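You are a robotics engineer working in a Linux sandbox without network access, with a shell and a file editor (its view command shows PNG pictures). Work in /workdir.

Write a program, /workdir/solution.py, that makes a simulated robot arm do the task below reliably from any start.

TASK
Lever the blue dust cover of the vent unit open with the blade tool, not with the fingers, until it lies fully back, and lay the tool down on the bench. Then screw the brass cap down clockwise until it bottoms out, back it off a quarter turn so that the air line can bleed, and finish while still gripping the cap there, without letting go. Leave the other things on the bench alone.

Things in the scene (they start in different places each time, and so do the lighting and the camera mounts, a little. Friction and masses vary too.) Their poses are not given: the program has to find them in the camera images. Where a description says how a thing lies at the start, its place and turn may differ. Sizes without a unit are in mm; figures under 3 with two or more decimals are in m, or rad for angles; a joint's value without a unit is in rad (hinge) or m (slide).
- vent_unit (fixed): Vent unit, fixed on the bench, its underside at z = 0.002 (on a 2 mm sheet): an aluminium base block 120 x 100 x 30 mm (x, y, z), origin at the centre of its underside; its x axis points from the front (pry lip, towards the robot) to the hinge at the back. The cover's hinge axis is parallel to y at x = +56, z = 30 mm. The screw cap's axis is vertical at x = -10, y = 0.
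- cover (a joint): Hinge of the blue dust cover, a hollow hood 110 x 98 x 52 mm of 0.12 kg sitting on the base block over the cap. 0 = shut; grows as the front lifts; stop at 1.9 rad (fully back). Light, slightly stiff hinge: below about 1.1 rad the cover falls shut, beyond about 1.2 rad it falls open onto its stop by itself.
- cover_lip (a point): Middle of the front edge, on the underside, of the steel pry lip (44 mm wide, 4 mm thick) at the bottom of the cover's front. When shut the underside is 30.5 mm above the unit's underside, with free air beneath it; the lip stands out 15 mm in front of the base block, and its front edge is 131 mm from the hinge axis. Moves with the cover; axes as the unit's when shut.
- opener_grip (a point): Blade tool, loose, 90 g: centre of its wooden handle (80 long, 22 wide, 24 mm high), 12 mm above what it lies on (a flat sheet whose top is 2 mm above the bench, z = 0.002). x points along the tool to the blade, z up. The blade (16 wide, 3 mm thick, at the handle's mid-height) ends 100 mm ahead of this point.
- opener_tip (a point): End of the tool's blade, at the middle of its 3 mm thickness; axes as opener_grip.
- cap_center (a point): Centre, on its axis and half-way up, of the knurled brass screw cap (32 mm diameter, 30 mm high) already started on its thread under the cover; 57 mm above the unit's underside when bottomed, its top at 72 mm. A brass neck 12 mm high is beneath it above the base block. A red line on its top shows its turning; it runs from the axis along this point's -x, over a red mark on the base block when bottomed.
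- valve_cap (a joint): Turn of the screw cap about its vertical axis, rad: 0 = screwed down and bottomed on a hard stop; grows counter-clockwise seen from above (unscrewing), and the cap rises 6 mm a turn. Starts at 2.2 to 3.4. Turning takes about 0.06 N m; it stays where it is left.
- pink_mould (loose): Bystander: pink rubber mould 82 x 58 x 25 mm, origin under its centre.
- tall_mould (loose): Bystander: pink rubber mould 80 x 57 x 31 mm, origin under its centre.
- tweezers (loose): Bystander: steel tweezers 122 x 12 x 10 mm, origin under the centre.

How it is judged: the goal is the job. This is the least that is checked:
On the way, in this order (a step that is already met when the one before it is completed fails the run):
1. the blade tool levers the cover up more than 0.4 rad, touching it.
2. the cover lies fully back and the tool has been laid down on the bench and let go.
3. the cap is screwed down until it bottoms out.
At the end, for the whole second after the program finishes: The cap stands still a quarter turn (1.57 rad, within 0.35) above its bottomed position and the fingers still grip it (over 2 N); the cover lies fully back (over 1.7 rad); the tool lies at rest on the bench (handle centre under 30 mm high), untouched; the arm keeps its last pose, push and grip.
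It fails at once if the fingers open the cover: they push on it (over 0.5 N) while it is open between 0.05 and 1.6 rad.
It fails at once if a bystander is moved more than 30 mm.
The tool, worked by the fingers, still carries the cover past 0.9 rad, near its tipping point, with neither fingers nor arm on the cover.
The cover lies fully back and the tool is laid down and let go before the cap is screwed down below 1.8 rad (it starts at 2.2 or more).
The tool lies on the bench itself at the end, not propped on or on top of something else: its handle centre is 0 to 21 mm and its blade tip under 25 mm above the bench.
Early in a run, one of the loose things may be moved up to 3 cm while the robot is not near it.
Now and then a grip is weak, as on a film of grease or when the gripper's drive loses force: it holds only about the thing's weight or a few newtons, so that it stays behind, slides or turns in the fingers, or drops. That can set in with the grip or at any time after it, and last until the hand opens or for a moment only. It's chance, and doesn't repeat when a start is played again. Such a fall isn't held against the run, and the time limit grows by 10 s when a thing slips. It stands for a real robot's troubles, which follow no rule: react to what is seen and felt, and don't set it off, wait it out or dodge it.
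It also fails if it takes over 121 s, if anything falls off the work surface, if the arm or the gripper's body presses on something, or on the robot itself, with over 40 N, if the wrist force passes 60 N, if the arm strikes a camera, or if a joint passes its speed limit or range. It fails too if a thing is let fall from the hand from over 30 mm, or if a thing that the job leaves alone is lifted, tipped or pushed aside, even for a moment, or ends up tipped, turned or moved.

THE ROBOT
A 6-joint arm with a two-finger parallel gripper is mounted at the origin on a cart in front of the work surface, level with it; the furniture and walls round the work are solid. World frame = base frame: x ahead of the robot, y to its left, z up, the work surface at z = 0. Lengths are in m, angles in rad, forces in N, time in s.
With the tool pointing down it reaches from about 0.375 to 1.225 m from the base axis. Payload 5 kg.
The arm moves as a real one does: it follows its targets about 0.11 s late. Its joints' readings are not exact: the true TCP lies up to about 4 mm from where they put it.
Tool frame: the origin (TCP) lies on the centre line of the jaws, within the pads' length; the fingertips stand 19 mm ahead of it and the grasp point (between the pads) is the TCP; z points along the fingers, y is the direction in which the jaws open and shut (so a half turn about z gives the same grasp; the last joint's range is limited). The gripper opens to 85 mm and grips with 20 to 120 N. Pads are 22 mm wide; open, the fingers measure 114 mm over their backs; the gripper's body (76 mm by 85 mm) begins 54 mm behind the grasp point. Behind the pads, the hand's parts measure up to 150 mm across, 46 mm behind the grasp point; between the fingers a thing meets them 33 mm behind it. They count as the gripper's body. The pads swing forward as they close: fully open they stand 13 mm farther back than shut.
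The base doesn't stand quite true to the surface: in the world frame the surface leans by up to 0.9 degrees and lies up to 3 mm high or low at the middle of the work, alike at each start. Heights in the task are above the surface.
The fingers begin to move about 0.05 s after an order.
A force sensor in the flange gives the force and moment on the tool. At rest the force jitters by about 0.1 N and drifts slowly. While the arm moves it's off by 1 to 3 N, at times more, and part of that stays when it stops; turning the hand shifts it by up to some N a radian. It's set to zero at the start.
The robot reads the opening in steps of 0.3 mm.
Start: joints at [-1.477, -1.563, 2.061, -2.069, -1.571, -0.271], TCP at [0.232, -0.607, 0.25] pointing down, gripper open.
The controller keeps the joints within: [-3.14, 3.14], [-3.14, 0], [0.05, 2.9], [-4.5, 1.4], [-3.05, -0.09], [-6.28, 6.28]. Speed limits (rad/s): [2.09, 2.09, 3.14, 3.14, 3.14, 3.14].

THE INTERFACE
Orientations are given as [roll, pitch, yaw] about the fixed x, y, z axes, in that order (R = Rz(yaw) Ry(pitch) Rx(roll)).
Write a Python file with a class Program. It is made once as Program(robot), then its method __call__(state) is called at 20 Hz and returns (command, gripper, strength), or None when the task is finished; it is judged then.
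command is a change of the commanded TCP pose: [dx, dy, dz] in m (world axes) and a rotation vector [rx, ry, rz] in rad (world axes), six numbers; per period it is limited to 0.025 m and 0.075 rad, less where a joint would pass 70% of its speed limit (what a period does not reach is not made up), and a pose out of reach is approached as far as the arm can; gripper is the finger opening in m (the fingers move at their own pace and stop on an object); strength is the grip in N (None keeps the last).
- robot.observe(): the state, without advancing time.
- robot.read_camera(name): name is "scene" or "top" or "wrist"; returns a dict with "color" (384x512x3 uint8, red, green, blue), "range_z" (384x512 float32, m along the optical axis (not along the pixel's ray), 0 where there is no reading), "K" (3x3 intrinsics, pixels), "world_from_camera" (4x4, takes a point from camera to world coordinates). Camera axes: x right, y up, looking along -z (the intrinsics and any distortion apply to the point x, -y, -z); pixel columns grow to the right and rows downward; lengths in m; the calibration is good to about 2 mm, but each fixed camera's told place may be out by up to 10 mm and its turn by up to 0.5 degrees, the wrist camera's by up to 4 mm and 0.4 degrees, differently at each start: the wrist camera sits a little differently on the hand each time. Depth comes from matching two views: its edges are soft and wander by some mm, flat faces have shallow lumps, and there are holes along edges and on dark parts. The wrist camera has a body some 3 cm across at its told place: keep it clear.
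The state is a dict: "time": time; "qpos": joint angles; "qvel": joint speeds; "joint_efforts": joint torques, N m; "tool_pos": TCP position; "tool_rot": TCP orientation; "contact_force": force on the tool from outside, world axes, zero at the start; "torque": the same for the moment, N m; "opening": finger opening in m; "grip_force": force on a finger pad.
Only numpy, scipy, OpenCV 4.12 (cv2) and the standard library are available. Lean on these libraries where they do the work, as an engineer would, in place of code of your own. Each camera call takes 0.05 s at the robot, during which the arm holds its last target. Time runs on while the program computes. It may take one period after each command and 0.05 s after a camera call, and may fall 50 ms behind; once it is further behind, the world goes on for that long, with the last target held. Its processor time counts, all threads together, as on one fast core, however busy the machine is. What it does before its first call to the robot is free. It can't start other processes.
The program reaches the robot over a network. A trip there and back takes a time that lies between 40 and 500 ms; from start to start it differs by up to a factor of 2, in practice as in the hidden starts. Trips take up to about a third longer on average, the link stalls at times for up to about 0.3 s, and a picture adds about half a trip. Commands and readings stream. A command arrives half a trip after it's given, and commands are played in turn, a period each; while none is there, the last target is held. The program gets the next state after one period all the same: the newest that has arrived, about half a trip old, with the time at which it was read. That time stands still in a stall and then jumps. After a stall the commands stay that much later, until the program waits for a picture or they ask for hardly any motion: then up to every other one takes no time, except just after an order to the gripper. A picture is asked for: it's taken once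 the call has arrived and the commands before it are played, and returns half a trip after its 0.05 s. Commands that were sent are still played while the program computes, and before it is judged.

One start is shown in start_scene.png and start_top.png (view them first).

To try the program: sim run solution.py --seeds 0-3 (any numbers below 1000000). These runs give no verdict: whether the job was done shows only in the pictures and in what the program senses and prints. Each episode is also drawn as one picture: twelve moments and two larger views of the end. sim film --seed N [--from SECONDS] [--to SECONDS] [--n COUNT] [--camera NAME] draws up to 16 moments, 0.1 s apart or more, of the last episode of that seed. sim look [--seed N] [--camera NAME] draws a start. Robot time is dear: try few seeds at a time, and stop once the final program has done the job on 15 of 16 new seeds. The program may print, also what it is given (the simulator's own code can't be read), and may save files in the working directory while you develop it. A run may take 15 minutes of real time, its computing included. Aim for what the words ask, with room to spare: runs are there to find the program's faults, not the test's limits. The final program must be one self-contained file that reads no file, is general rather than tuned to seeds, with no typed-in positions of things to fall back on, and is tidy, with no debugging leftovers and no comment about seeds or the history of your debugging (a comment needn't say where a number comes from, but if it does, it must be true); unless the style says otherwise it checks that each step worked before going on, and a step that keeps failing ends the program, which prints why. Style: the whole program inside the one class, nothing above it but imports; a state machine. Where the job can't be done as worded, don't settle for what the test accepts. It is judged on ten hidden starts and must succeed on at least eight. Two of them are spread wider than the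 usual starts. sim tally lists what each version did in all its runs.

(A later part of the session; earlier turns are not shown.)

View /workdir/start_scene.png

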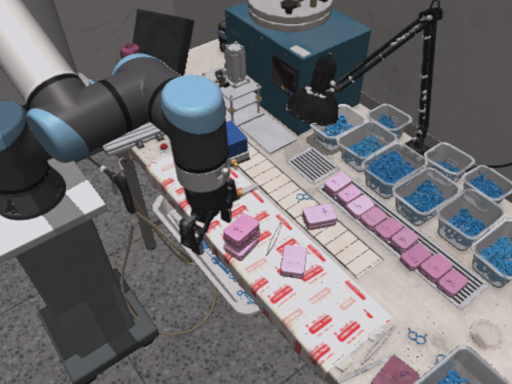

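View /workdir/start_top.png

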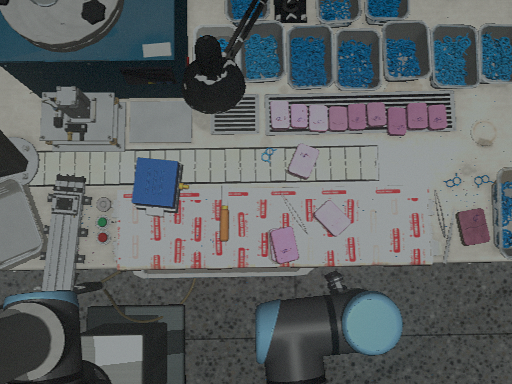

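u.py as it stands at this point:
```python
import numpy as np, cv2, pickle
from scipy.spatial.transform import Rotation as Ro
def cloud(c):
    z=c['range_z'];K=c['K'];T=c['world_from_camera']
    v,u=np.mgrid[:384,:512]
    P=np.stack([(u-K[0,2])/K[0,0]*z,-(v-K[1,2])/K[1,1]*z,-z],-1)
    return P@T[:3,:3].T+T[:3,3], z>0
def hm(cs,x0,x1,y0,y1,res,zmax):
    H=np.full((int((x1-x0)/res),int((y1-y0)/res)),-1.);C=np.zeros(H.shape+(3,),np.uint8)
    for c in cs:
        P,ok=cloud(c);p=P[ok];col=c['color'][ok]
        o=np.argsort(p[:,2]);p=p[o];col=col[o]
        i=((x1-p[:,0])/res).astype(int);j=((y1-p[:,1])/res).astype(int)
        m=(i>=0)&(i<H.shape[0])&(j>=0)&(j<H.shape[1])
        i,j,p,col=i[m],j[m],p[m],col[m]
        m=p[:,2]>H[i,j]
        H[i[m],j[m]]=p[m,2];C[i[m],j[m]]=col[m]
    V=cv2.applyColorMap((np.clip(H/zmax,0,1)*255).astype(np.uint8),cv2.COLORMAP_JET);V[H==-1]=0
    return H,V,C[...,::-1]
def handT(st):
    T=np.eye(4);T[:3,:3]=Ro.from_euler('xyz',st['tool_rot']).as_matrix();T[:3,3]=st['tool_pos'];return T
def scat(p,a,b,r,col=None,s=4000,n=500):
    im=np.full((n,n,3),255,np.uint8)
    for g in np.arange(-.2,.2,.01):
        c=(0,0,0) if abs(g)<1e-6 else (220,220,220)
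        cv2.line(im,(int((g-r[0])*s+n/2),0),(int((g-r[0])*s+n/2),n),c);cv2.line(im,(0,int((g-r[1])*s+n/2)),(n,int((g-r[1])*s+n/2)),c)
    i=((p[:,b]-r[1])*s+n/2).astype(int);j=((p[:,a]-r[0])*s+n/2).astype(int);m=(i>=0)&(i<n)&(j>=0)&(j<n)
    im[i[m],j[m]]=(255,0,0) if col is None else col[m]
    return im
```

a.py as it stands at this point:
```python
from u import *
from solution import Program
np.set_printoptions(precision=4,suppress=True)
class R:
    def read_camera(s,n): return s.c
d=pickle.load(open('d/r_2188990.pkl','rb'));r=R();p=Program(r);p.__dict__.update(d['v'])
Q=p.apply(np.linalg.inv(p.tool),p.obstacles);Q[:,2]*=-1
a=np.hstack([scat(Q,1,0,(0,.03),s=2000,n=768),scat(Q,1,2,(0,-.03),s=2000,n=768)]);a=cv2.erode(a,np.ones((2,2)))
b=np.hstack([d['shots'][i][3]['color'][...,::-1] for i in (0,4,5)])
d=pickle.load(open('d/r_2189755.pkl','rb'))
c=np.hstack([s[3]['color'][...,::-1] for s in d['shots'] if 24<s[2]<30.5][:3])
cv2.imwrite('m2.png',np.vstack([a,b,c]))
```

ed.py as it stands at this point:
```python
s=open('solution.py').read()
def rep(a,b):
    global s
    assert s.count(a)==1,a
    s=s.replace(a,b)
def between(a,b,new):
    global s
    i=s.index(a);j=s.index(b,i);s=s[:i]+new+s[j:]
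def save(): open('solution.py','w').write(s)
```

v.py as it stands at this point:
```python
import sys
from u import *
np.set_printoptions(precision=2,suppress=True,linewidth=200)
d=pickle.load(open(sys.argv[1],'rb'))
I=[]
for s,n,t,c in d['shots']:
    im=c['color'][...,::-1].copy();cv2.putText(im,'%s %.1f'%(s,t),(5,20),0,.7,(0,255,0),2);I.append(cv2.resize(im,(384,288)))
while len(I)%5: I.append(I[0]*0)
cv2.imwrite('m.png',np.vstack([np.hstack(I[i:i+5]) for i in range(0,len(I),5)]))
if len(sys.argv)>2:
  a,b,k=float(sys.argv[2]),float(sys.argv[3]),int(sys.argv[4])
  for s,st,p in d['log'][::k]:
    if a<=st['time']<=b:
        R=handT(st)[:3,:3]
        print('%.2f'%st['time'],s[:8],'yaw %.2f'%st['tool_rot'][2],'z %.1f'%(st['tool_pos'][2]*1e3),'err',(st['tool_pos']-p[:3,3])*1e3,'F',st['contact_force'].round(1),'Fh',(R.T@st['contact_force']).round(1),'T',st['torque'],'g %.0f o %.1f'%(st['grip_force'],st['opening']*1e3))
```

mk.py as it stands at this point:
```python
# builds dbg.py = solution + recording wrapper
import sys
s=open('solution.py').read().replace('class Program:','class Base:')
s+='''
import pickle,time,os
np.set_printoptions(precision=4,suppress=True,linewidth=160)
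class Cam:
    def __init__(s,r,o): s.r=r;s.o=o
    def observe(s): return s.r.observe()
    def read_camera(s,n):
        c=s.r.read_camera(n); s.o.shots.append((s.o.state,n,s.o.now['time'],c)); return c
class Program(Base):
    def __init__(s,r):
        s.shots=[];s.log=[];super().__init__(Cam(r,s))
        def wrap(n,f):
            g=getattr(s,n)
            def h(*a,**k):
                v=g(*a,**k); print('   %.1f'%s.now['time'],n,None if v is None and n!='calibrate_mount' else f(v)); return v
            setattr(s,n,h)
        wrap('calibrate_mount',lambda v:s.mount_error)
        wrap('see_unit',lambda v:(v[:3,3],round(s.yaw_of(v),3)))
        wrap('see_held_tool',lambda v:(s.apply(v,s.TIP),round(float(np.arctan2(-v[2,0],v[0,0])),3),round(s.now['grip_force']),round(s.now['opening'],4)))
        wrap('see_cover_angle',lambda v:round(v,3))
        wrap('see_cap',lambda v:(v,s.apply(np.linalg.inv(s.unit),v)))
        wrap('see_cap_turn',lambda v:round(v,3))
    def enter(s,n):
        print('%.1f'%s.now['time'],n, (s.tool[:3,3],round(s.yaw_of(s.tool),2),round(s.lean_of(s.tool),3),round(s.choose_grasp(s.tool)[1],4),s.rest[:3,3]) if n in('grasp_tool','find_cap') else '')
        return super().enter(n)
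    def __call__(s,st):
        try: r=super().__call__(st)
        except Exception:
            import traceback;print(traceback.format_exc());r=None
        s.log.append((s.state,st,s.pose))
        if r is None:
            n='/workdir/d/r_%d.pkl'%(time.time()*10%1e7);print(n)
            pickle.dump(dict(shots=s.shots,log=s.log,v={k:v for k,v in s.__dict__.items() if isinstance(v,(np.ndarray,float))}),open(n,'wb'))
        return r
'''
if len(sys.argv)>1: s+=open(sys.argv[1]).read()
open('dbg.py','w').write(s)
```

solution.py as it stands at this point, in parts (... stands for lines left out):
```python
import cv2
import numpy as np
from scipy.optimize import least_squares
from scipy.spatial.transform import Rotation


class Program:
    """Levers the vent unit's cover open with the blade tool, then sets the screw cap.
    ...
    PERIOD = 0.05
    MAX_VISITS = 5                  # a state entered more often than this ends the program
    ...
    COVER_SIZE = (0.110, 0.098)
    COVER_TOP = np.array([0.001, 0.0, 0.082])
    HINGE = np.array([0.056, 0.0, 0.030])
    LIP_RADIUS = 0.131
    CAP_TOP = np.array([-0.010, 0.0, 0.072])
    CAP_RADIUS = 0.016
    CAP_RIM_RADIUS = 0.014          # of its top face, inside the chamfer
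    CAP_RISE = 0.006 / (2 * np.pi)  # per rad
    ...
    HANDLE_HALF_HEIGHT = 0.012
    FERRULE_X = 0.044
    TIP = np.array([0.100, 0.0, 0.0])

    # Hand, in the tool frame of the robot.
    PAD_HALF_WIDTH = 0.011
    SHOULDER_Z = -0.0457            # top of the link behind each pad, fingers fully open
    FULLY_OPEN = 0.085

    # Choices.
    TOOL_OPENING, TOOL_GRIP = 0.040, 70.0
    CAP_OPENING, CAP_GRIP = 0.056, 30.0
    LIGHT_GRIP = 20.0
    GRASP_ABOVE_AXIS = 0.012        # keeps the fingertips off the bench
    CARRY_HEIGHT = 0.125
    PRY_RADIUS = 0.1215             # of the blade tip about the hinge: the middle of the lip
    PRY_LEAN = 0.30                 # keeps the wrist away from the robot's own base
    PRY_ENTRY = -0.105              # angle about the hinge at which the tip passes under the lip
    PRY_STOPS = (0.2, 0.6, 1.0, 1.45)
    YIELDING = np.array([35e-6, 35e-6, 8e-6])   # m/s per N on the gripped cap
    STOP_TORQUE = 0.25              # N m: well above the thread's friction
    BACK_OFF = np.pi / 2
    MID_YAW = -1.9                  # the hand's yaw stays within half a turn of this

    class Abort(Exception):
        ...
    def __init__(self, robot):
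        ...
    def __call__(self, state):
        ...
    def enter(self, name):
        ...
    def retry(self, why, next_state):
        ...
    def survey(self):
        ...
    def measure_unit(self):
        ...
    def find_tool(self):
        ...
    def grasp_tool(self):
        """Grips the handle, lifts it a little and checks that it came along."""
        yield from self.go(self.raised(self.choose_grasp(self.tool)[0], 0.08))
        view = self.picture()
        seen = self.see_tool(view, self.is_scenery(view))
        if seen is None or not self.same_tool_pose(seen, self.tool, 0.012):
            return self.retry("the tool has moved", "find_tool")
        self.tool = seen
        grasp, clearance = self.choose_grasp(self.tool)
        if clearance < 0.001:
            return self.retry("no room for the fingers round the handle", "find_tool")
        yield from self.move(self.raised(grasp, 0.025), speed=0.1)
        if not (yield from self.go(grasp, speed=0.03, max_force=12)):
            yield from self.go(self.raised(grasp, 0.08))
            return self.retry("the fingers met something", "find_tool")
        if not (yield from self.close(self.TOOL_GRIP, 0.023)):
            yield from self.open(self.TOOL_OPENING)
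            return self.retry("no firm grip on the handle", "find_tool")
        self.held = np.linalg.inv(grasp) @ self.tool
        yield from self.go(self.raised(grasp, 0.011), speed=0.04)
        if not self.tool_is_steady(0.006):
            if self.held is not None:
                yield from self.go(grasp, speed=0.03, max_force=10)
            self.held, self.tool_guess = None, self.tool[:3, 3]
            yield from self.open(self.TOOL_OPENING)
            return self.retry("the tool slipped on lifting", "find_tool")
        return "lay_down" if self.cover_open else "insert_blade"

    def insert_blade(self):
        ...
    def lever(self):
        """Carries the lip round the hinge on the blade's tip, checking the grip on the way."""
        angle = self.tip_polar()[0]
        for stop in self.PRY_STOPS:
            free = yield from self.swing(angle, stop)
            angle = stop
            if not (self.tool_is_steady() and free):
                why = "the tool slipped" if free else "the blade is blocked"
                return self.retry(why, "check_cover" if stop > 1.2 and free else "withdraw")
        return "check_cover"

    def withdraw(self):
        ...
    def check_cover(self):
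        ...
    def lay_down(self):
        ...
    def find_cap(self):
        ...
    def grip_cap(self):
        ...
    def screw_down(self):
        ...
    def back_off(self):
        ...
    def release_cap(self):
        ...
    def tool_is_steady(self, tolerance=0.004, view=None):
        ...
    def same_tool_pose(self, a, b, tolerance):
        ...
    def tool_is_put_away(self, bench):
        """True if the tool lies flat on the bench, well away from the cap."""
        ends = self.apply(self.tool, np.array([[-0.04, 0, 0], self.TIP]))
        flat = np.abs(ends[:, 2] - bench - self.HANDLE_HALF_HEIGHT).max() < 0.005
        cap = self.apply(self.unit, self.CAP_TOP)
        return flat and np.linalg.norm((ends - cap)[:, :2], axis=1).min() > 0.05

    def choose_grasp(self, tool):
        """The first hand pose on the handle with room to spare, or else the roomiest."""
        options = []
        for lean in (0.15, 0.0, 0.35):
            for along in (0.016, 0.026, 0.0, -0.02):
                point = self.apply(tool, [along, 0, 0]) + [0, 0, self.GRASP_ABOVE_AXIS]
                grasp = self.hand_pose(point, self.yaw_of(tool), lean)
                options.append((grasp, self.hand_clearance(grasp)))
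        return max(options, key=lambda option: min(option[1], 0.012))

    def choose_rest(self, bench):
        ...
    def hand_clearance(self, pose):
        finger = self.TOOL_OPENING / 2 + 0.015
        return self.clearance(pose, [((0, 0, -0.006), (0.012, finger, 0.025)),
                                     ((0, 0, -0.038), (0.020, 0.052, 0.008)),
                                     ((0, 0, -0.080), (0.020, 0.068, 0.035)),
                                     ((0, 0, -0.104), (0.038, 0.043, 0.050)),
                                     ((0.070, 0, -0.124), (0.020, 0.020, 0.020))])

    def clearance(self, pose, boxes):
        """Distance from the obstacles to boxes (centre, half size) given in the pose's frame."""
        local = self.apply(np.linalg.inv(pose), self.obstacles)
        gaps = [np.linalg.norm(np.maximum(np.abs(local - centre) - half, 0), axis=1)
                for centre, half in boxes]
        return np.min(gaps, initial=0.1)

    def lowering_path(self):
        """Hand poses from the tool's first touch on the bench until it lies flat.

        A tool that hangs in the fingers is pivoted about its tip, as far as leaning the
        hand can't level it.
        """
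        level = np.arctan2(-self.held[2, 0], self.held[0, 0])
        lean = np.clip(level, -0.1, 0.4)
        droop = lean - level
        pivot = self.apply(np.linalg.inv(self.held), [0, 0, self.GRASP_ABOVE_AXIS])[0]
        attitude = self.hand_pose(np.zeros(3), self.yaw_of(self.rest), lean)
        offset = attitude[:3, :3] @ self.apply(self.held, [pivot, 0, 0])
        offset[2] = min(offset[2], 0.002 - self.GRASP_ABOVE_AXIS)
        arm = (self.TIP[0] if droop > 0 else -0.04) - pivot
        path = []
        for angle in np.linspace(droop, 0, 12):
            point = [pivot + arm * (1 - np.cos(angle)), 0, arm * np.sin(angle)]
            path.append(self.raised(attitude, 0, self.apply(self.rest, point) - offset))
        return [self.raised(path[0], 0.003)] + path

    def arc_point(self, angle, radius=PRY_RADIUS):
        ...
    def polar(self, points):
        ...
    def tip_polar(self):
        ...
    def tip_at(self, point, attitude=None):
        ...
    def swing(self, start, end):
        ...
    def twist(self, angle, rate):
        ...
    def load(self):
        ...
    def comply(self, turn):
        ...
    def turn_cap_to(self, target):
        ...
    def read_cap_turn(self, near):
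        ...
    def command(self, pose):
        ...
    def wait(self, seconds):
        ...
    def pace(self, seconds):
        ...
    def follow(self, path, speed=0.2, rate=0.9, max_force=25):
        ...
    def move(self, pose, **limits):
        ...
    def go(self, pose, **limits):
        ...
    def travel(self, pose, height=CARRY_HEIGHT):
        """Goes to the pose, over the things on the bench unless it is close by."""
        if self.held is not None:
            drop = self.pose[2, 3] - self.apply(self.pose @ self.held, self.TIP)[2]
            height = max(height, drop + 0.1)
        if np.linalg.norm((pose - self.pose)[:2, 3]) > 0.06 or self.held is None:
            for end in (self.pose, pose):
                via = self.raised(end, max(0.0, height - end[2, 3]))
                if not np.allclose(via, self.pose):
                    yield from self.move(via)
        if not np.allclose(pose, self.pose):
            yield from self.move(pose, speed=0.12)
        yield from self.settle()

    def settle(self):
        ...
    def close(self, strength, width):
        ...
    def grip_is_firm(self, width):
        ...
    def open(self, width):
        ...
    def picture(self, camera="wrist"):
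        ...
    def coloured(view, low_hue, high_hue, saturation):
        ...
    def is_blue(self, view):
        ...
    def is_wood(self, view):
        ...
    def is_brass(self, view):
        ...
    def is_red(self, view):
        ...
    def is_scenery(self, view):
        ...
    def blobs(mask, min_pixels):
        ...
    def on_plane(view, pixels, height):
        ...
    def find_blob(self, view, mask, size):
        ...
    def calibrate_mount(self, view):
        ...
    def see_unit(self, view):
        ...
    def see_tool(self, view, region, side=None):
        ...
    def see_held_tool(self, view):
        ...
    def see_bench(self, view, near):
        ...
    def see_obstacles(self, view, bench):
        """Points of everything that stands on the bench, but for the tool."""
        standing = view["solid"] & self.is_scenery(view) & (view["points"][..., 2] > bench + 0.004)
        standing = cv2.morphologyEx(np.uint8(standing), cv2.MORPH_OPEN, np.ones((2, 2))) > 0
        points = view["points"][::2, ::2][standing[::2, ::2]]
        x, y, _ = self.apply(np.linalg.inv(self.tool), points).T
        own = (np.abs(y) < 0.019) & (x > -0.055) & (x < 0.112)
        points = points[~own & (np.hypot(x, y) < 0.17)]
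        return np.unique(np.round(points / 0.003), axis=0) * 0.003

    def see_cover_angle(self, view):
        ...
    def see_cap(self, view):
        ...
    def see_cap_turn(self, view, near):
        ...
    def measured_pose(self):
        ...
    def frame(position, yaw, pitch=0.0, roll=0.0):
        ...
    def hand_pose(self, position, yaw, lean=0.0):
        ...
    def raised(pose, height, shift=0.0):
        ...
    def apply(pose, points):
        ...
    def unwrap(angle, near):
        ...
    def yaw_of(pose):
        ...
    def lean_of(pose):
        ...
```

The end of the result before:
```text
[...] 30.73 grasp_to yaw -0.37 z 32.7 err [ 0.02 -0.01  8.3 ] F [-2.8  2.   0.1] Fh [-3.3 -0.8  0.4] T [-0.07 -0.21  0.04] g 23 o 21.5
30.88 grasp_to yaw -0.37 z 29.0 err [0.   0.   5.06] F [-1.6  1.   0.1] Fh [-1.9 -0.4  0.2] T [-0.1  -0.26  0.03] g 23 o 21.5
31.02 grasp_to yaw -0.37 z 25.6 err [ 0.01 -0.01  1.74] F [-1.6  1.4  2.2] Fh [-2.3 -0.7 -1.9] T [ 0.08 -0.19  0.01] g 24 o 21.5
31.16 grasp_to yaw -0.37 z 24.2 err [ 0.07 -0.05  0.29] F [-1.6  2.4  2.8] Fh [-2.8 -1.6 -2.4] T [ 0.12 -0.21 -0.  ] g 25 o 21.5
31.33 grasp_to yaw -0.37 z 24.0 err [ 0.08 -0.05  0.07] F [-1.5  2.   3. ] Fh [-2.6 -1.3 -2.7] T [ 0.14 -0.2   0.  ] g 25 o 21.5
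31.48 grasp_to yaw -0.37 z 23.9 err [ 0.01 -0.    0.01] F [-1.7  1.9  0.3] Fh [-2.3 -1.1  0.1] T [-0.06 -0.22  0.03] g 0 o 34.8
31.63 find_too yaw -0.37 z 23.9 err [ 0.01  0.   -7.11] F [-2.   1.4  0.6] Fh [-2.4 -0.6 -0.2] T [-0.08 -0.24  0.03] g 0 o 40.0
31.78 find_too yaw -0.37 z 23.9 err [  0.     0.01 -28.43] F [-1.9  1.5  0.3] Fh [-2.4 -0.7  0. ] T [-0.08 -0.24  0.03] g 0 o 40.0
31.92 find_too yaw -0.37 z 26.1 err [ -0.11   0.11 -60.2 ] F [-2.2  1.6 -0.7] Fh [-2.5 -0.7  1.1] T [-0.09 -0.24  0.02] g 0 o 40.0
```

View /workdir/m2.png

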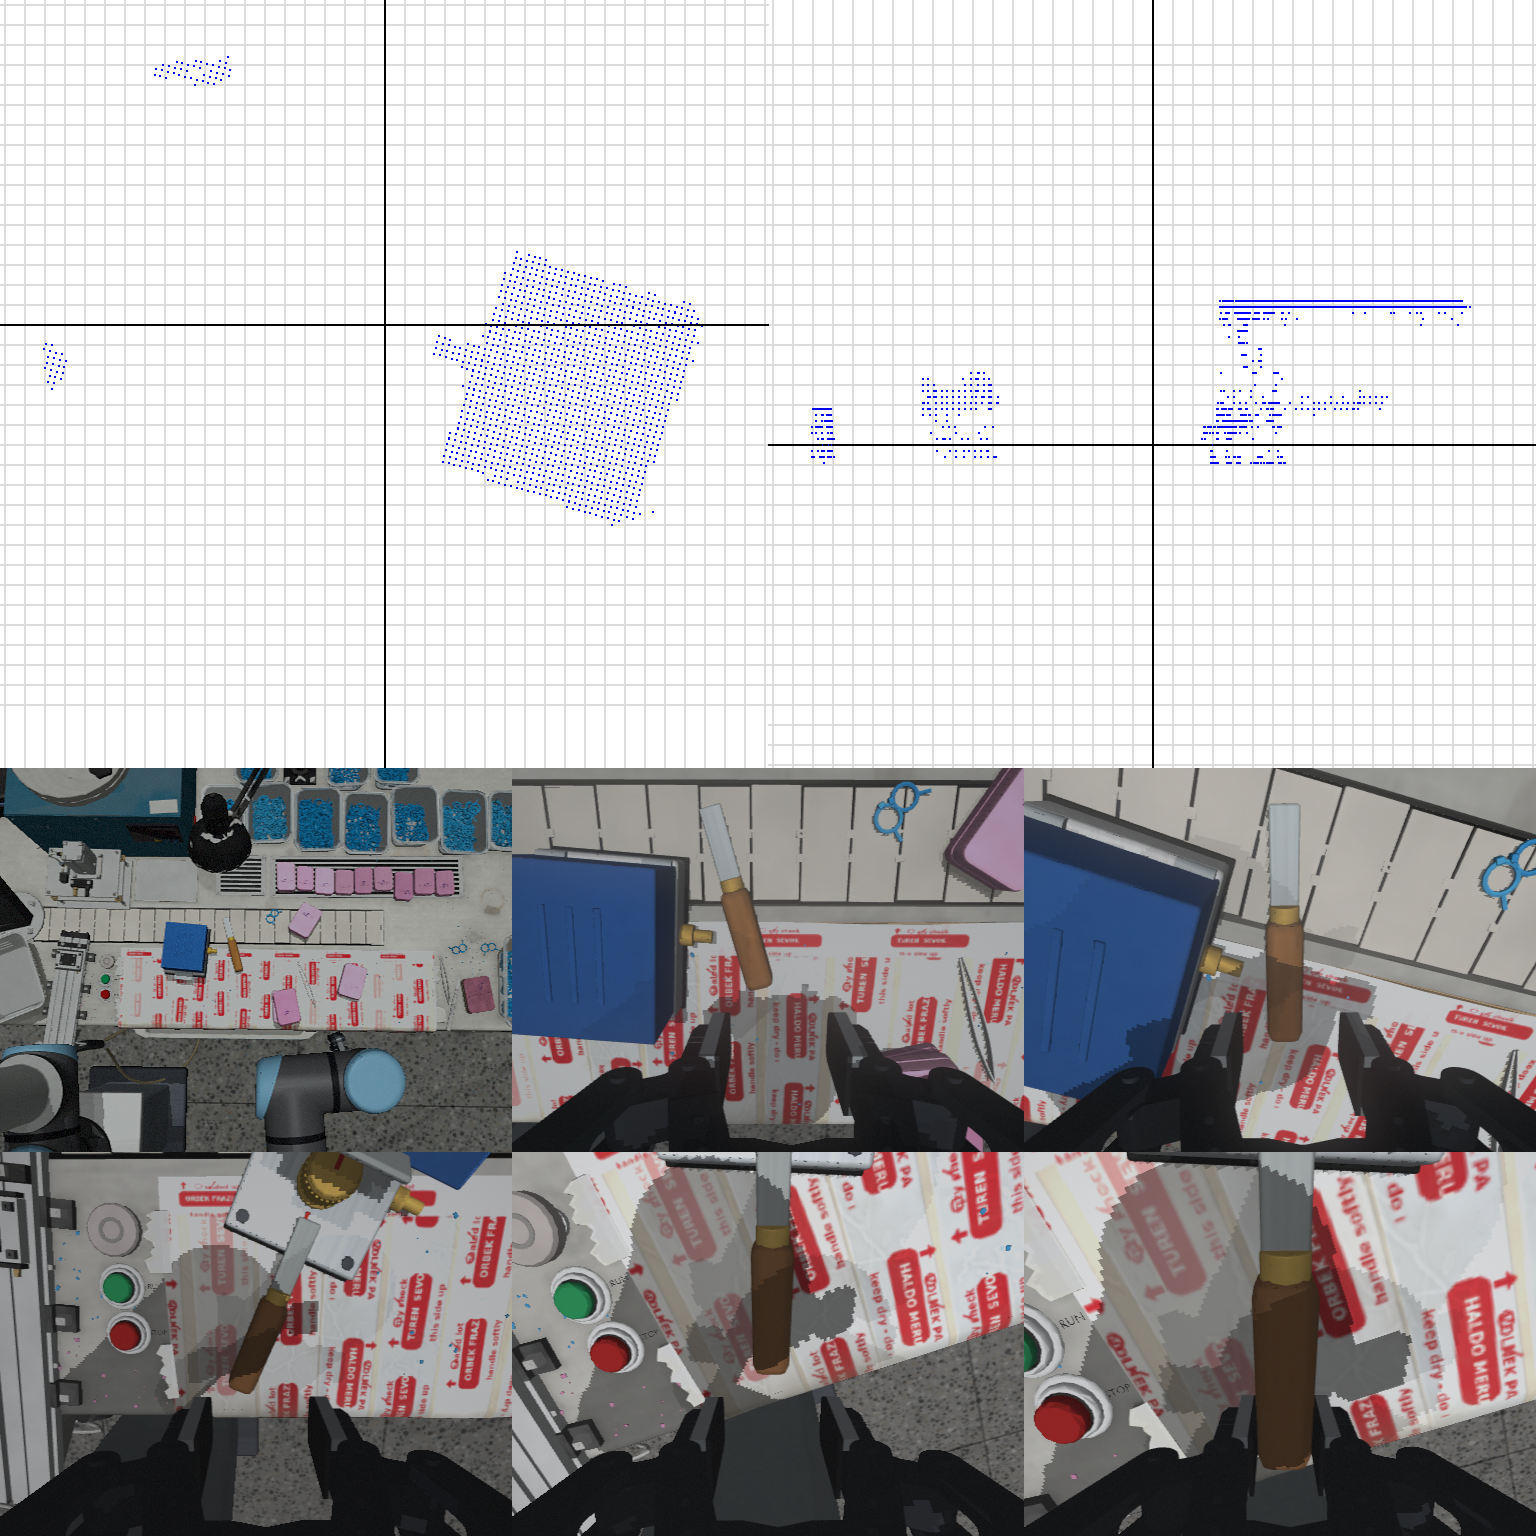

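```bash
cd /workdir; cat > a.py <<'E'
from u import *
from solution import Program
class R:
    def read_camera(s,n): return s.c
d=pickle.load(open('d/r_2188990.pkl','rb'));r=R();p=Program(r);p.__dict__.update(d['v'])
r.c=d['shots'][4][3];v=p.picture();Q=p.apply(np.linalg.inv(v['hand']),v['points'][v['solid']])*1000;Q=Q[Q[:,2]<25]
for z in range(15,-70,-8):
    m=Q[abs(Q[:,2]-z)<4]
    if len(m)<10: continue
    print(z,'halfwidth %.0f'%np.percentile(abs(m[:,1]),99),[(y,round(float(np.percentile(m[abs(abs(m[:,1])-y)<4,0],97)))) for y in range(20,70,8) if (abs(abs(m[:,1])-y)<4).sum()>10])
E
python3 a.py
```

```text
15 halfwidth 28 [(20, 11)]
7 halfwidth 33 [(20, 11), (28, 11), (36, 7)]
-1 halfwidth 33 [(20, 12), (28, 11), (36, 8)]
-9 halfwidth 32 [(20, 12), (28, 11), (36, 8)]
-17 halfwidth 26 [(20, 11), (28, 11)]
-25 halfwidth 43 [(20, 13), (28, 14), (36, 12), (44, 11)]
-33 halfwidth 51 [(20, 13), (28, 13), (36, 8), (44, 14), (52, 12)]
-41 halfwidth 53 [(20, 13), (28, 13), (36, 7), (44, 12), (52, 13)]
-49 halfwidth 55 [(20, 18), (28, 18), (44, 12), (52, 13)]
-57 halfwidth 58 [(20, 18), (28, 17), (44, 12), (52, 13), (60, 12)]
-65 halfwidth 24 [(20, 18), (28, 17)]
```

```bash
cd /workdir; python3 - <<'E'
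from ed import *
rep("0.040, 70.0","0.036, 70.0")
rep('''    FULLY_OPEN = 0.085
''','''    FULLY_OPEN = 0.085
    HAND_BOXES = (                  # (centre, half size) of its parts, opened for the tool
        ((0, 0, -0.003), (0.012, 0.032, 0.022)),        # fingers
        ((0, 0, -0.033), (0.014, 0.051, 0.009)),        # outer links, widening towards the wrist
        ((0, 0, -0.050), (0.014, 0.057, 0.008)),
        ((0, 0, -0.064), (0.014, 0.062, 0.006)),
        ((0, 0, -0.085), (0.016, 0.068, 0.015)),
        ((0, 0, -0.055), (0.020, 0.035, 0.030)),        # inner links
        ((0, 0, -0.104), (0.038, 0.043, 0.050)),        # body
        ((0.070, 0, -0.124), (0.020, 0.020, 0.020)))    # camera
''')
rep('''    CARRY_HEIGHT =''','''    # Grasps as (place along the handle, lean, roll), the best first. Those for fetching
    # only serve to get the tool out of a tight place.
    PRYING_GRASPS = tuple(product((0.016, 0.026, 0.0), (0.15, 0.0, 0.35), (0.0,)))
    FETCHING_GRASPS = tuple(product((0.016, -0.012, -0.028), (0.0, -0.3, 0.3), (0.0, 0.25, -0.25)))
    CARRY_HEIGHT =''')
rep("import cv2\n","from itertools import product\n\nimport cv2\n")
between("    def choose_grasp","    def clearance",'''    def grasp_pose(self, tool, along, lean, roll):
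        height = self.GRASP_ABOVE_AXIS + 0.025 * abs(roll)
        point = self.apply(tool, [along, 0, 0]) + [0, 0, height]
        return self.frame(point, self.yaw_of(tool), lean, np.pi + roll)

    def choose_grasp(self):
        """The best grasp with room to spare: its pose, clearance and whether it suits prying."""
        options = []
        for grasp in self.PRYING_GRASPS + self.FETCHING_GRASPS:
            pose = self.grasp_pose(self.tool, *grasp)
            room = self.clearance(pose, self.HAND_BOXES, self.obstacles)
            prying = grasp in self.PRYING_GRASPS
            score = min(room, 0.010) + 0.004 * prying - 0.008 * abs(grasp[2])
            options.append((score, pose, room, prying))
        return max(options, key=lambda option: option[0])[1:]

    def choose_rest(self, bench):
        """A place beside the tool's first one with room for tool, hand and the open cover."""
        open_cover = list(product(np.linspace(0.056, 0.141, 9), np.linspace(-0.05, 0.05, 9),
                                  np.linspace(0.015, 0.155, 9)))
        obstacles = np.vstack([self.obstacles, self.apply(self.unit, open_cover)])
        options = []
        for aside in sorted(np.linspace(-0.075, 0.075, 11), key=abs):
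            x, y, _ = self.apply(self.tool, [0, aside, 0])
            rest = self.frame([x, y, bench + self.HANDLE_HALF_HEIGHT], self.yaw_of(self.tool))
            hand = self.grasp_pose(rest, *self.PRYING_GRASPS[0])
            room = min(self.clearance(rest, [((0.03, 0, 0), (0.07, 0.011, 0.2))], obstacles),
                       self.clearance(hand, self.HAND_BOXES, obstacles), 0.035)
            options.append((room, rest))
        return max(options, key=lambda option: option[0])[1]

''')
rep("def clearance(self, pose, boxes):","def clearance(self, pose, boxes, obstacles):")
rep("np.linalg.inv(pose), self.obstacles)","np.linalg.inv(pose), obstacles)")
rep("self.choose_grasp(self.tool)[0], 0.08","self.choose_grasp()[0], 0.08")
rep("grasp, clearance = self.choose_grasp(self.tool)","grasp, clearance, prying = self.choose_grasp()")
rep('''return "lay_down" if self.cover_open else "insert_blade"''','''return "insert_blade" if prying and not self.cover_open else "lay_down"''')
rep("np.clip(level, -0.1, 0.4)","np.clip(level, -0.35, 0.4)")
between('''        """Goes to the pose, over''',"        if not np.allclose(pose, self.pose):",'''        """Goes up, across above the things on the bench, and down to the pose."""
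        if self.held is not None:
            drop = self.pose[2, 3] - self.apply(self.pose @ self.held, self.TIP)[2]
            height = max(height, drop + 0.1)
        for end in (self.pose, pose):
            via = self.raised(end, max(0.0, height - end[2, 3]))
            if not np.allclose(via, self.pose):
                yield from self.move(via)
''')
rep('''                why = "the tool slipped" if free else "the blade is blocked"
                return self.retry(why, "check_cover" if stop > 1.2 and free else "withdraw")
''','''                why = "the tool slipped" if free else "the blade is blocked"
                may_be_open = free and stop > (0.9 if self.held is None else 1.2)
                return self.retry(why, "check_cover" if may_be_open else "withdraw")
''')
rep("(np.hypot(x, y) < 0.17)","(np.hypot(x, y) < 0.2)")
save()
m=open('mk.py').read().replace("round(s.choose_grasp(s.tool)[1],4)","s.choose_grasp()[1:],Rotation.from_matrix(s.choose_grasp()[0][:3,:3]).as_euler('xyz')").replace("linewidth=160","linewidth=160,legacy='1.25'")
open('mk.py','w').write(m)
E
cat > a.py <<'E'
from u import *
from solution import Program
import time
np.set_printoptions(precision=4,suppress=True)
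d=pickle.load(open('d/r_2188990.pkl','rb'));p=Program(None);p.__dict__.update(d['v'])
T=p.tool.copy()
for dx,dy,yaw in ((0,0,0),(0.03,0,-.3),(-.05,.02,-.3),(-.05,0,0),(0,0,-.3)):
  p.tool=p.frame(T[:3,3]+[dx,dy,0],p.yaw_of(T)+yaw)
  t=time.time();g,c,pr=p.choose_grasp();print(p.apply(np.linalg.inv(p.tool),g[:3,3]),Ro.from_matrix(g[:3,:3]).as_euler('xyz'),c,pr,p.choose_rest(-.003)[:3,3],time.time()-t)
E
python3 a.py
cat > inj2.py <<'E'

P0=Program
class Program(P0):
    def choose_grasp(s):
        if s.visits['lay_down']==0 and s.unit[1,3]>-0.255:
            return s.grasp_pose(s.tool,0.016,0.0,0.25),0.02,False
        return super().choose_grasp()
E
python3 mk.py inj2.py;  sim run dbg.py --seeds 8-9 | grep -v see_held_tool.*6[89],
```

```text
[-0.028   0.      0.0183] [-2.8916  0.      0.26  ] 0.015649174216783808 False [ 0.5155 -0.4333  0.009 ] 0.06822729110717773
[0.026 0.    0.012] [ 3.1416  0.35   -0.04  ] 0.004799006218480535 True [ 0.5238 -0.4207  0.009 ] 0.06321835517883301
[-0.028   0.      0.0183] [-2.8916  0.     -0.04  ] 0.010178816576009954 False [ 0.4432 -0.4157  0.009 ] 0.0674898624420166
[-0.012  0.     0.012] [ 3.1416 -0.3     0.26  ] 0.015786542692015532 False [ 0.4616 -0.4188  0.009 ] 0.05855369567871094
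[-0.028   0.      0.0183] [-2.8916 -0.3    -0.04  ] 0.009963635634872719 False [ 0.4938 -0.4207  0.009 ] 0.06422901153564453
seed 8: ran (75.38 s)
  peaks (forces smoothed over 0.04 s; joint_speed as a share of its limit): {'wrist_N': 23.61, 'joint_speed': 0.38}
  printed:
    0.0 survey 
    0.2 measure_unit 
       3.6 calibrate_mount [-0.0011 -0.0008 -0.002 ]
       3.6 see_unit (array([ 0.5202, -0.1919, -0.0025]), -0.016)
    3.6 find_tool 
    6.4 grasp_tool (array([ 0.4692, -0.4114,  0.0112]), -0.17, 0.005, (0.02, False), array([-2.8916,  0.    , -0.1717]), array([ 0.4692, -0.4114,  0.0111]))
       12.5 see_held_tool (array([0.0845, 0.001 , 0.02  ]), -0.01, 64, 0.0212)
    12.5 lay_down 
       15.5 see_held_tool (array([0.0846, 0.0008, 0.0199]), -0.009, 65, 0.0212)
    19.1 find_tool 
    20.9 grasp_tool (array([ 0.4688, -0.4137,  0.0112]), -0.13, 0.004, (0.061782245420511465, True), array([ 3.1416,  0.15  , -0.1318]), array([ 0.4692, -0.4114,  0.0111]))
       27.0 see_held_tool (array([ 0.0859, -0.0001,  0.0006]), 0.142, 70, 0.0204)
    27.0 insert_blade 
       31.0 see_held_tool (array([ 0.0857, -0.    ,  0.0005]), 0.144, 70, 0.0204)
    34.2 lever 
       35.5 see_held_tool (array([0.0857, 0.0001, 0.0005]), 0.143, 70, 0.0204)
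       37.5 see_held_tool (array([0.0857, 0.0001, 0.0004]), 0.144, 70, 0.0204)
       39.5 see_held_tool (array([0.0857, 0.    , 0.0002]), 0.147, 70, 0.0204)
       41.7 see_held_tool (array([0.0858, 0.0001, 0.0005]), 0.142, 70, 0.0204)
    41.7 check_cover 
       43.8 see_cover_angle 1.92
       43.8 see_held_tool (array([0.0857, 0.    , 0.0004]), 0.144, 70, 0.0204)
    43.8 lay_down 
       47.1 see_held_tool (array([0.0858, 0.    , 0.0005]), 0.143, 70, 0.0204)
    49.9 find_tool 
    51.7 find_cap (array([ 0.4681, -0.411 ,  0.0112]), -0.16, 0.006, (0.062032275349621614, True), array([ 3.1416,  0.15  , -0.1648]), array([ 0.4692, -0.4114,  0.0111]))
       56.0 see_cap (array([ 0.5099, -0.1917,  0.0713]), array([-0.0104,  0.    ,  0.0739]))
       56.0 see_cap_turn 2.34
    56.0 grip_cap 
    60.0 screw_down 
       64.4 see_cap_turn 0.19
       67.4 see_cap_turn -0.02
    67.4 back_off 
       71.4 see_cap_turn 1.513
       72.8 see_cap_turn 1.548
    Done: cover open, tool laid down, cap held a quarter turn above its stop.
    /workdir/d/r_2192375.pkl
seed 9: stopped at 16.95 s: the force at the wrist passed 60 N (16.95 s, 0.11 s of it while the program computed)
  peaks (forces smoothed over 0.04 s; joint_speed as a share of its limit): {'wrist_N': 60.07, 'joint_speed': 0.28}
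  printed:
    0.0 survey 
    0.2 measure_unit 
       3.2 calibrate_mount [-0.0006  0.0021 -0.0019]
       3.2 see_unit (array([ 0.5   , -0.259 , -0.0034]), -0.083)
    3.2 find_tool 
    5.5 grasp_tool (array([ 0.4962, -0.3611,  0.0092]), 0.25, -0.001, (0.0158095910006649, False), array([-2.8916,  0.    ,  0.2524]), array([ 0.515 , -0.4338,  0.0088]))
       11.3 see_held_tool (array([0.1281, 0.0014, 0.0192]), -0.005, 65, 0.0215)
    11.3 lay_down 
       14.5 see_held_tool (array([0.1281, 0.0013, 0.0194]), -0.007, 65, 0.0215)
seed 8 drawn, picture: /workdir/pics/film_14_8.png
seed 9 drawn, picture: /workdir/pics/film_14_9.png
2 run
```

```bash
cd /workdir; python3 v.py d/r_2192375.pkl 10.5 19.3 3 | cut -c1-170; sim film --seed 9 --from 9.5 --to 16.95 --n 16 --camera wrist
```

View /workdir/pics/film_14_9.png

```text
10.65 grasp_to yaw -0.23 z 31.0 err [-0.02  0.03  1.43] F [ 7.5 -1.  -0.9] Fh [ 7.6 -0.5  1.1] T [-0.51  0.13 -0.08] g 0 o 35.9
10.77 grasp_to yaw -0.23 z 29.9 err [-0.02  0.04  0.27] F [ 7.7 -1.4 -1.7] Fh [7.8 0.  1.7] T [-0.52  0.13 -0.09] g 0 o 35.9
10.93 grasp_to yaw -0.23 z 29.6 err [-0.01  0.01  0.  ] F [ 7.5 -0.9 -1.2] Fh [ 7.5 -0.5  1.4] T [-0.52  0.13 -0.09] g 0 o 35.9
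11.02 grasp_to yaw -0.23 z 29.6 err [-0.    0.01 -0.01] F [ 7.8 -0.8 -1.1] Fh [ 7.8 -0.7  1.3] T [-0.51  0.13 -0.08] g 0 o 35.9
11.25 grasp_to yaw -0.23 z 29.6 err [-0. -0. -0.] F [ 7.8 -0.6  4.3] Fh [ 7.7 -2.3 -3.9] T [-0.05  0.07 -0.08] g 15 o 24.2
11.38 grasp_to yaw -0.23 z 29.9 err [ 0.19 -0.3   0.34] F [ 7.3 -0.7  5.6] Fh [ 7.3 -2.4 -5.2] T [ 0.02  0.22 -0.09] g 65 o 21.5
11.57 grasp_to yaw -0.23 z 29.9 err [ 0.2  -0.3  -0.39] F [ 7.  -0.4  5.8] Fh [ 6.9 -2.6 -5.3] T [ 0.03  0.22 -0.09] g 65 o 21.5
11.72 grasp_to yaw -0.23 z 29.9 err [ 0.19 -0.31 -4.17] F [ 6.9 -0.6  5.4] Fh [ 6.9 -2.3 -5. ] T [ 0.01  0.22 -0.1 ] g 65 o 21.5
11.87 grasp_to yaw -0.23 z 29.9 err [ 0.19 -0.29 -9.04] F [ 7.1 -0.9  4.5] Fh [ 7.1 -1.8 -4.2] T [-0.06  0.18 -0.11] g 65 o 21.5
12.00 grasp_to yaw -0.23 z 30.3 err [  0.01  -0.01 -10.26] F [ 7.5 -1.  -2.4] Fh [ 7.5 -0.2  2.6] T [-0.57  0.13 -0.08] g 64 o 21.2
12.15 grasp_to yaw -0.23 z 33.6 err [-0.07  0.1  -7.02] F [ 6.8 -0.9 -2.8] Fh [6.8 0.  2.9] T [-0.58  0.13 -0.08] g 64 o 21.2
12.27 grasp_to yaw -0.23 z 37.3 err [-0.01  0.03 -3.27] F [ 7.7 -1.4 -2.4] Fh [7.8 0.2 2.4] T [-0.57  0.12 -0.09] g 64 o 21.2
12.46 lay_down yaw -0.23 z 40.3 err [ 0.   -0.01 -1.11] F [ 7.9 -1.1 -2.6] Fh [ 7.9 -0.1  2.7] T [-0.58  0.11 -0.08] g 64 o 21.2
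13.06 lay_down yaw -0.23 z 40.5 err [ -0.03   0.05 -13.83] F [ 7.7 -1.4 -3.3] Fh [7.8 0.4 3.3] T [-0.57  0.12 -0.09] g 64 o 21.2
13.20 lay_down yaw -0.23 z 40.5 err [ -0.03   0.04 -42.26] F [ 7.5 -0.8 -3.2] Fh [ 7.5 -0.1  3.3] T [-0.58  0.12 -0.08] g 64 o 21.2
13.36 lay_down yaw -0.23 z 42.2 err [ -0.12   0.17 -69.04] F [ 7.6 -1.1 -4. ] Fh [7.6 0.4 4.1] T [-0.62  0.13 -0.08] g 64 o 21.2
13.50 lay_down yaw -0.23 z 53.8 err [ -0.18   0.26 -70.37] F [ 8.  -1.9 -4.5] Fh [8.2 1.1 4.4] T [-0.62  0.13 -0.08] g 64 o 21.2
13.67 lay_down yaw -0.23 z 83.8 err [  0.    -0.04 -41.22] F [ 8.  -1.1 -3.3] Fh [8.1 0.1 3.4] T [-0.58  0.11 -0.09] g 65 o 21.2
13.81 lay_down yaw -0.23 z 109.4 err [  0.47  -0.83 -15.59] F [ 9.1 -0.6 -1.3] Fh [ 9.  -1.1  1.6] T [-0.55  0.1  -0.09] g 65 o 21.2
13.95 lay_down yaw -0.23 z 122.5 err [ 0.81 -1.43 -2.53] F [ 7.3 -0.6 -2.4] Fh [ 7.3 -0.4  2.6] T [-0.55  0.12 -0.09] g 65 o 21.2
14.07 lay_down yaw -0.23 z 124.8 err [ 0.8  -1.58 -0.24] F [ 6.8 -1.2 -3. ] Fh [6.9 0.3 3.1] T [-0.62  0.13 -0.09] g 65 o 21.2
14.25 lay_down yaw -0.21 z 124.8 err [ 0.4  -1.17  4.24] F [ 8.3 -1.  -2.2] Fh [ 8.3 -0.4  2.4] T [-0.4   0.07 -0.09] g 65 o 21.2
14.40 lay_down yaw -0.18 z 124.7 err [ 0.11 -0.11 17.64] F [ 8.6  0.  -1.4] Fh [ 8.5 -1.5  1.6] T [-0.03  0.02 -0.09] g 65 o 21.2
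14.55 lay_down yaw -0.17 z 124.7 err [ 0.02  0.32 39.53] F [ 7.7  0.  -0.6] Fh [ 7.6 -1.4  0.7] T [ 0.03  0.01 -0.09] g 65 o 21.2
14.71 lay_down yaw -0.17 z 120.1 err [ 0.1   0.01 54.35] F [ 8.1 -0.6 -0.2] Fh [ 8.1 -0.8  0.3] T [-0.    0.02 -0.09] g 65 o 21.2
14.82 lay_down yaw -0.17 z 111.4 err [ 0.12 -0.1  56.18] F [ 8.5 -0.2 -0.5] Fh [ 8.4 -1.3  0.6] T [ 0.01  0.03 -0.09] g 65 o 21.2
15.01 lay_down yaw -0.17 z 86.0 err [ 0.04 -0.06 32.71] F [ 7.3 -1.3  0.5] Fh [ 7.4  0.  -0.4] T [ 0.02  0.04 -0.09] g 65 o 21.2
15.12 lay_down yaw -0.17 z 72.1 err [-0.04  0.06 18.8 ] F [ 8.6 -0.  -1.6] Fh [ 8.5 -1.5  1.7] T [ 0.    0.03 -0.1 ] g 65 o 21.2
15.30 lay_down yaw -0.17 z 56.8 err [-0.13  0.18  3.53] F [ 7.9 -0.  -1.5] Fh [ 7.8 -1.3  1.5] T [ 0.01  0.02 -0.09] g 65 o 21.2
15.47 lay_down yaw -0.17 z 53.3 err [-0.1   0.13  0.24] F [ 8.2 -0.3 -0.4] Fh [ 8.1 -1.1  0.4] T [ 0.01  0.02 -0.1 ] g 65 o 21.2
16.11 lay_down yaw -0.17 z 53.2 err [-0.03  0.05  2.77] F [ 8.3 -0.2 -0.3] Fh [ 8.2 -1.2  0.4] T [ 0.01  0.02 -0.1 ] g 65 o 21.2
16.25 lay_down yaw -0.17 z 53.2 err [-0.02  0.07  8.6 ] F [ 8.1 -0.5 -0.4] Fh [ 8.1 -0.9  0.5] T [ 0.01  0.02 -0.1 ] g 65 o 21.2
16.40 lay_down yaw -0.17 z 52.6 err [ 0.02  0.04 14.94] F [ 8.  -0.7 -0.4] Fh [ 8.  -0.7  0.4] T [-0.    0.03 -0.1 ] g 65 o 21.2
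16.56 lay_down yaw -0.17 z 49.3 err [ 0.04  0.02 15.28] F [ 7.9 -0.8 -0.1] Fh [ 7.9 -0.5  0.2] T [ 0.    0.02 -0.1 ] g 65 o 21.2
16.70 lay_down yaw -0.17 z 43.3 err [ 0.02  0.04 10.08] F [ 8.1 -0.1 -0.3] Fh [ 8.  -1.2  0.4] T [ 0.01  0.02 -0.1 ] g 65 o 21.2
16.86 lay_down yaw -0.17 z 36.9 err [-0.06  0.09  3.63] F [ 8.  -0.6 -0.9] Fh [ 8.  -0.8  1. ] T [ 0.01  0.03 -0.09] g 65 o 21.2
17.01 lay_down yaw -0.17 z 33.8 err [-0.07  0.1   0.53] F [ 8.  -0.5 -0.4] Fh [ 8.  -0.9  0.5] T [ 0.    0.02 -0.09] g 65 o 21.2
17.16 lay_down yaw -0.17 z 33.2 err [-0.05  0.07  0.8 ] F [8.  0.  0.2] Fh [ 7.9 -1.4 -0.2] T [ 0.01  0.02 -0.1 ] g 65 o 21.2
17.31 lay_down yaw -0.17 z 33.2 err [-0.04  0.06  2.56] F [ 8.  -0.3 -0.3] Fh [ 7.9 -1.   0.3] T [ 0.01  0.02 -0.09] g 65 o 21.2
17.45 lay_down yaw -0.17 z 33.1 err [-0.03  0.04  2.88] F [ 8.  -0.3 -0. ] Fh [ 7.9 -1.1  0.1] T [ 0.01  0.02 -0.09] g 65 o 21.2
17.60 lay_down yaw -0.17 z 32.2 err [-0.01  0.03  1.94] F [ 7.6 -0.6 -0.4] Fh [ 7.6 -0.7  0.4] T [ 0.01  0.02 -0.1 ] g 65 o 21.2
17.76 lay_down yaw -0.17 z 31.4 err [ 0.36 -0.59  1.11] F [ 4.2  3.2 21. ] Fh [  3.8  -3.9 -21. ] T [ 1.01  1.   -0.11] g 66 o 21.2
17.91 lay_down yaw -0.17 z 31.3 err [ 0.52 -0.85  1.06] F [ 3.1  3.3 23.3] Fh [  2.7  -3.7 -23.2] T [ 1.19  1.17 -0.1 ] g 66 o 21.2
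18.03 lay_down yaw -0.17 z 31.3 err [ 0.52 -0.85  1.06] F [ 3.5  3.5 22.7] Fh [  3.1  -4.  -22.6] T [ 1.21  1.18 -0.1 ] g 66 o 21.2
18.16 lay_down yaw -0.17 z 31.3 err [ 0.52 -0.85  1.06] F [ 3.4  3.5 22.9] Fh [  3.   -4.  -22.9] T [ 1.21  1.18 -0.1 ] g 66 o 21.2
18.36 lay_down yaw -0.17 z 31.3 err [ 0.52 -0.85  1.06] F [ 3.2  3.1 22.7] Fh [  2.9  -3.6 -22.7] T [ 1.2   1.17 -0.1 ] g 66 o 21.2
18.49 lay_down yaw -0.17 z 31.3 err [ 0.52 -0.85  1.06] F [ 3.3  3.4 23.2] Fh [  2.9  -3.8 -23.2] T [ 1.21  1.17 -0.1 ] g 66 o 21.2
18.66 lay_down yaw -0.17 z 31.3 err [ 0.52 -0.84  1.05] F [ 3.4  3.1 23.2] Fh [  3.1  -3.6 -23.2] T [ 1.21  1.17 -0.1 ] g 66 o 21.2
18.81 lay_down yaw -0.17 z 31.3 err [ 0.52 -0.84  1.06] F [ 3.5  3.1 23.1] Fh [  3.1  -3.6 -23.1] T [ 1.21  1.17 -0.1 ] g 66 o 21.2
18.96 lay_down yaw -0.17 z 31.3 err [ 0.52 -0.84  1.05] F [ 3.8  3.5 23.2] Fh [  3.3  -4.1 -23.2] T [ 1.21  1.16 -0.1 ] g 66 o 21.2
19.06 lay_down yaw -0.17 z 30.7 err [ 0.22 -0.32  0.45] F [ 7.7 -0.2 -0.1] Fh [ 7.6 -1.1  0.1] T [ 0.03  0.04 -0.09] g 0 o 31.0
19.24 find_too yaw -0.17 z 30.3 err [ 0.    0.01 -7.54] F [ 7.6 -0.3  0.7] Fh [ 7.6 -1.  -0.6] T [ 0.    0.03 -0.09] g 0 o 35.9
picture: /workdir/pics/part_2_9.png
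```

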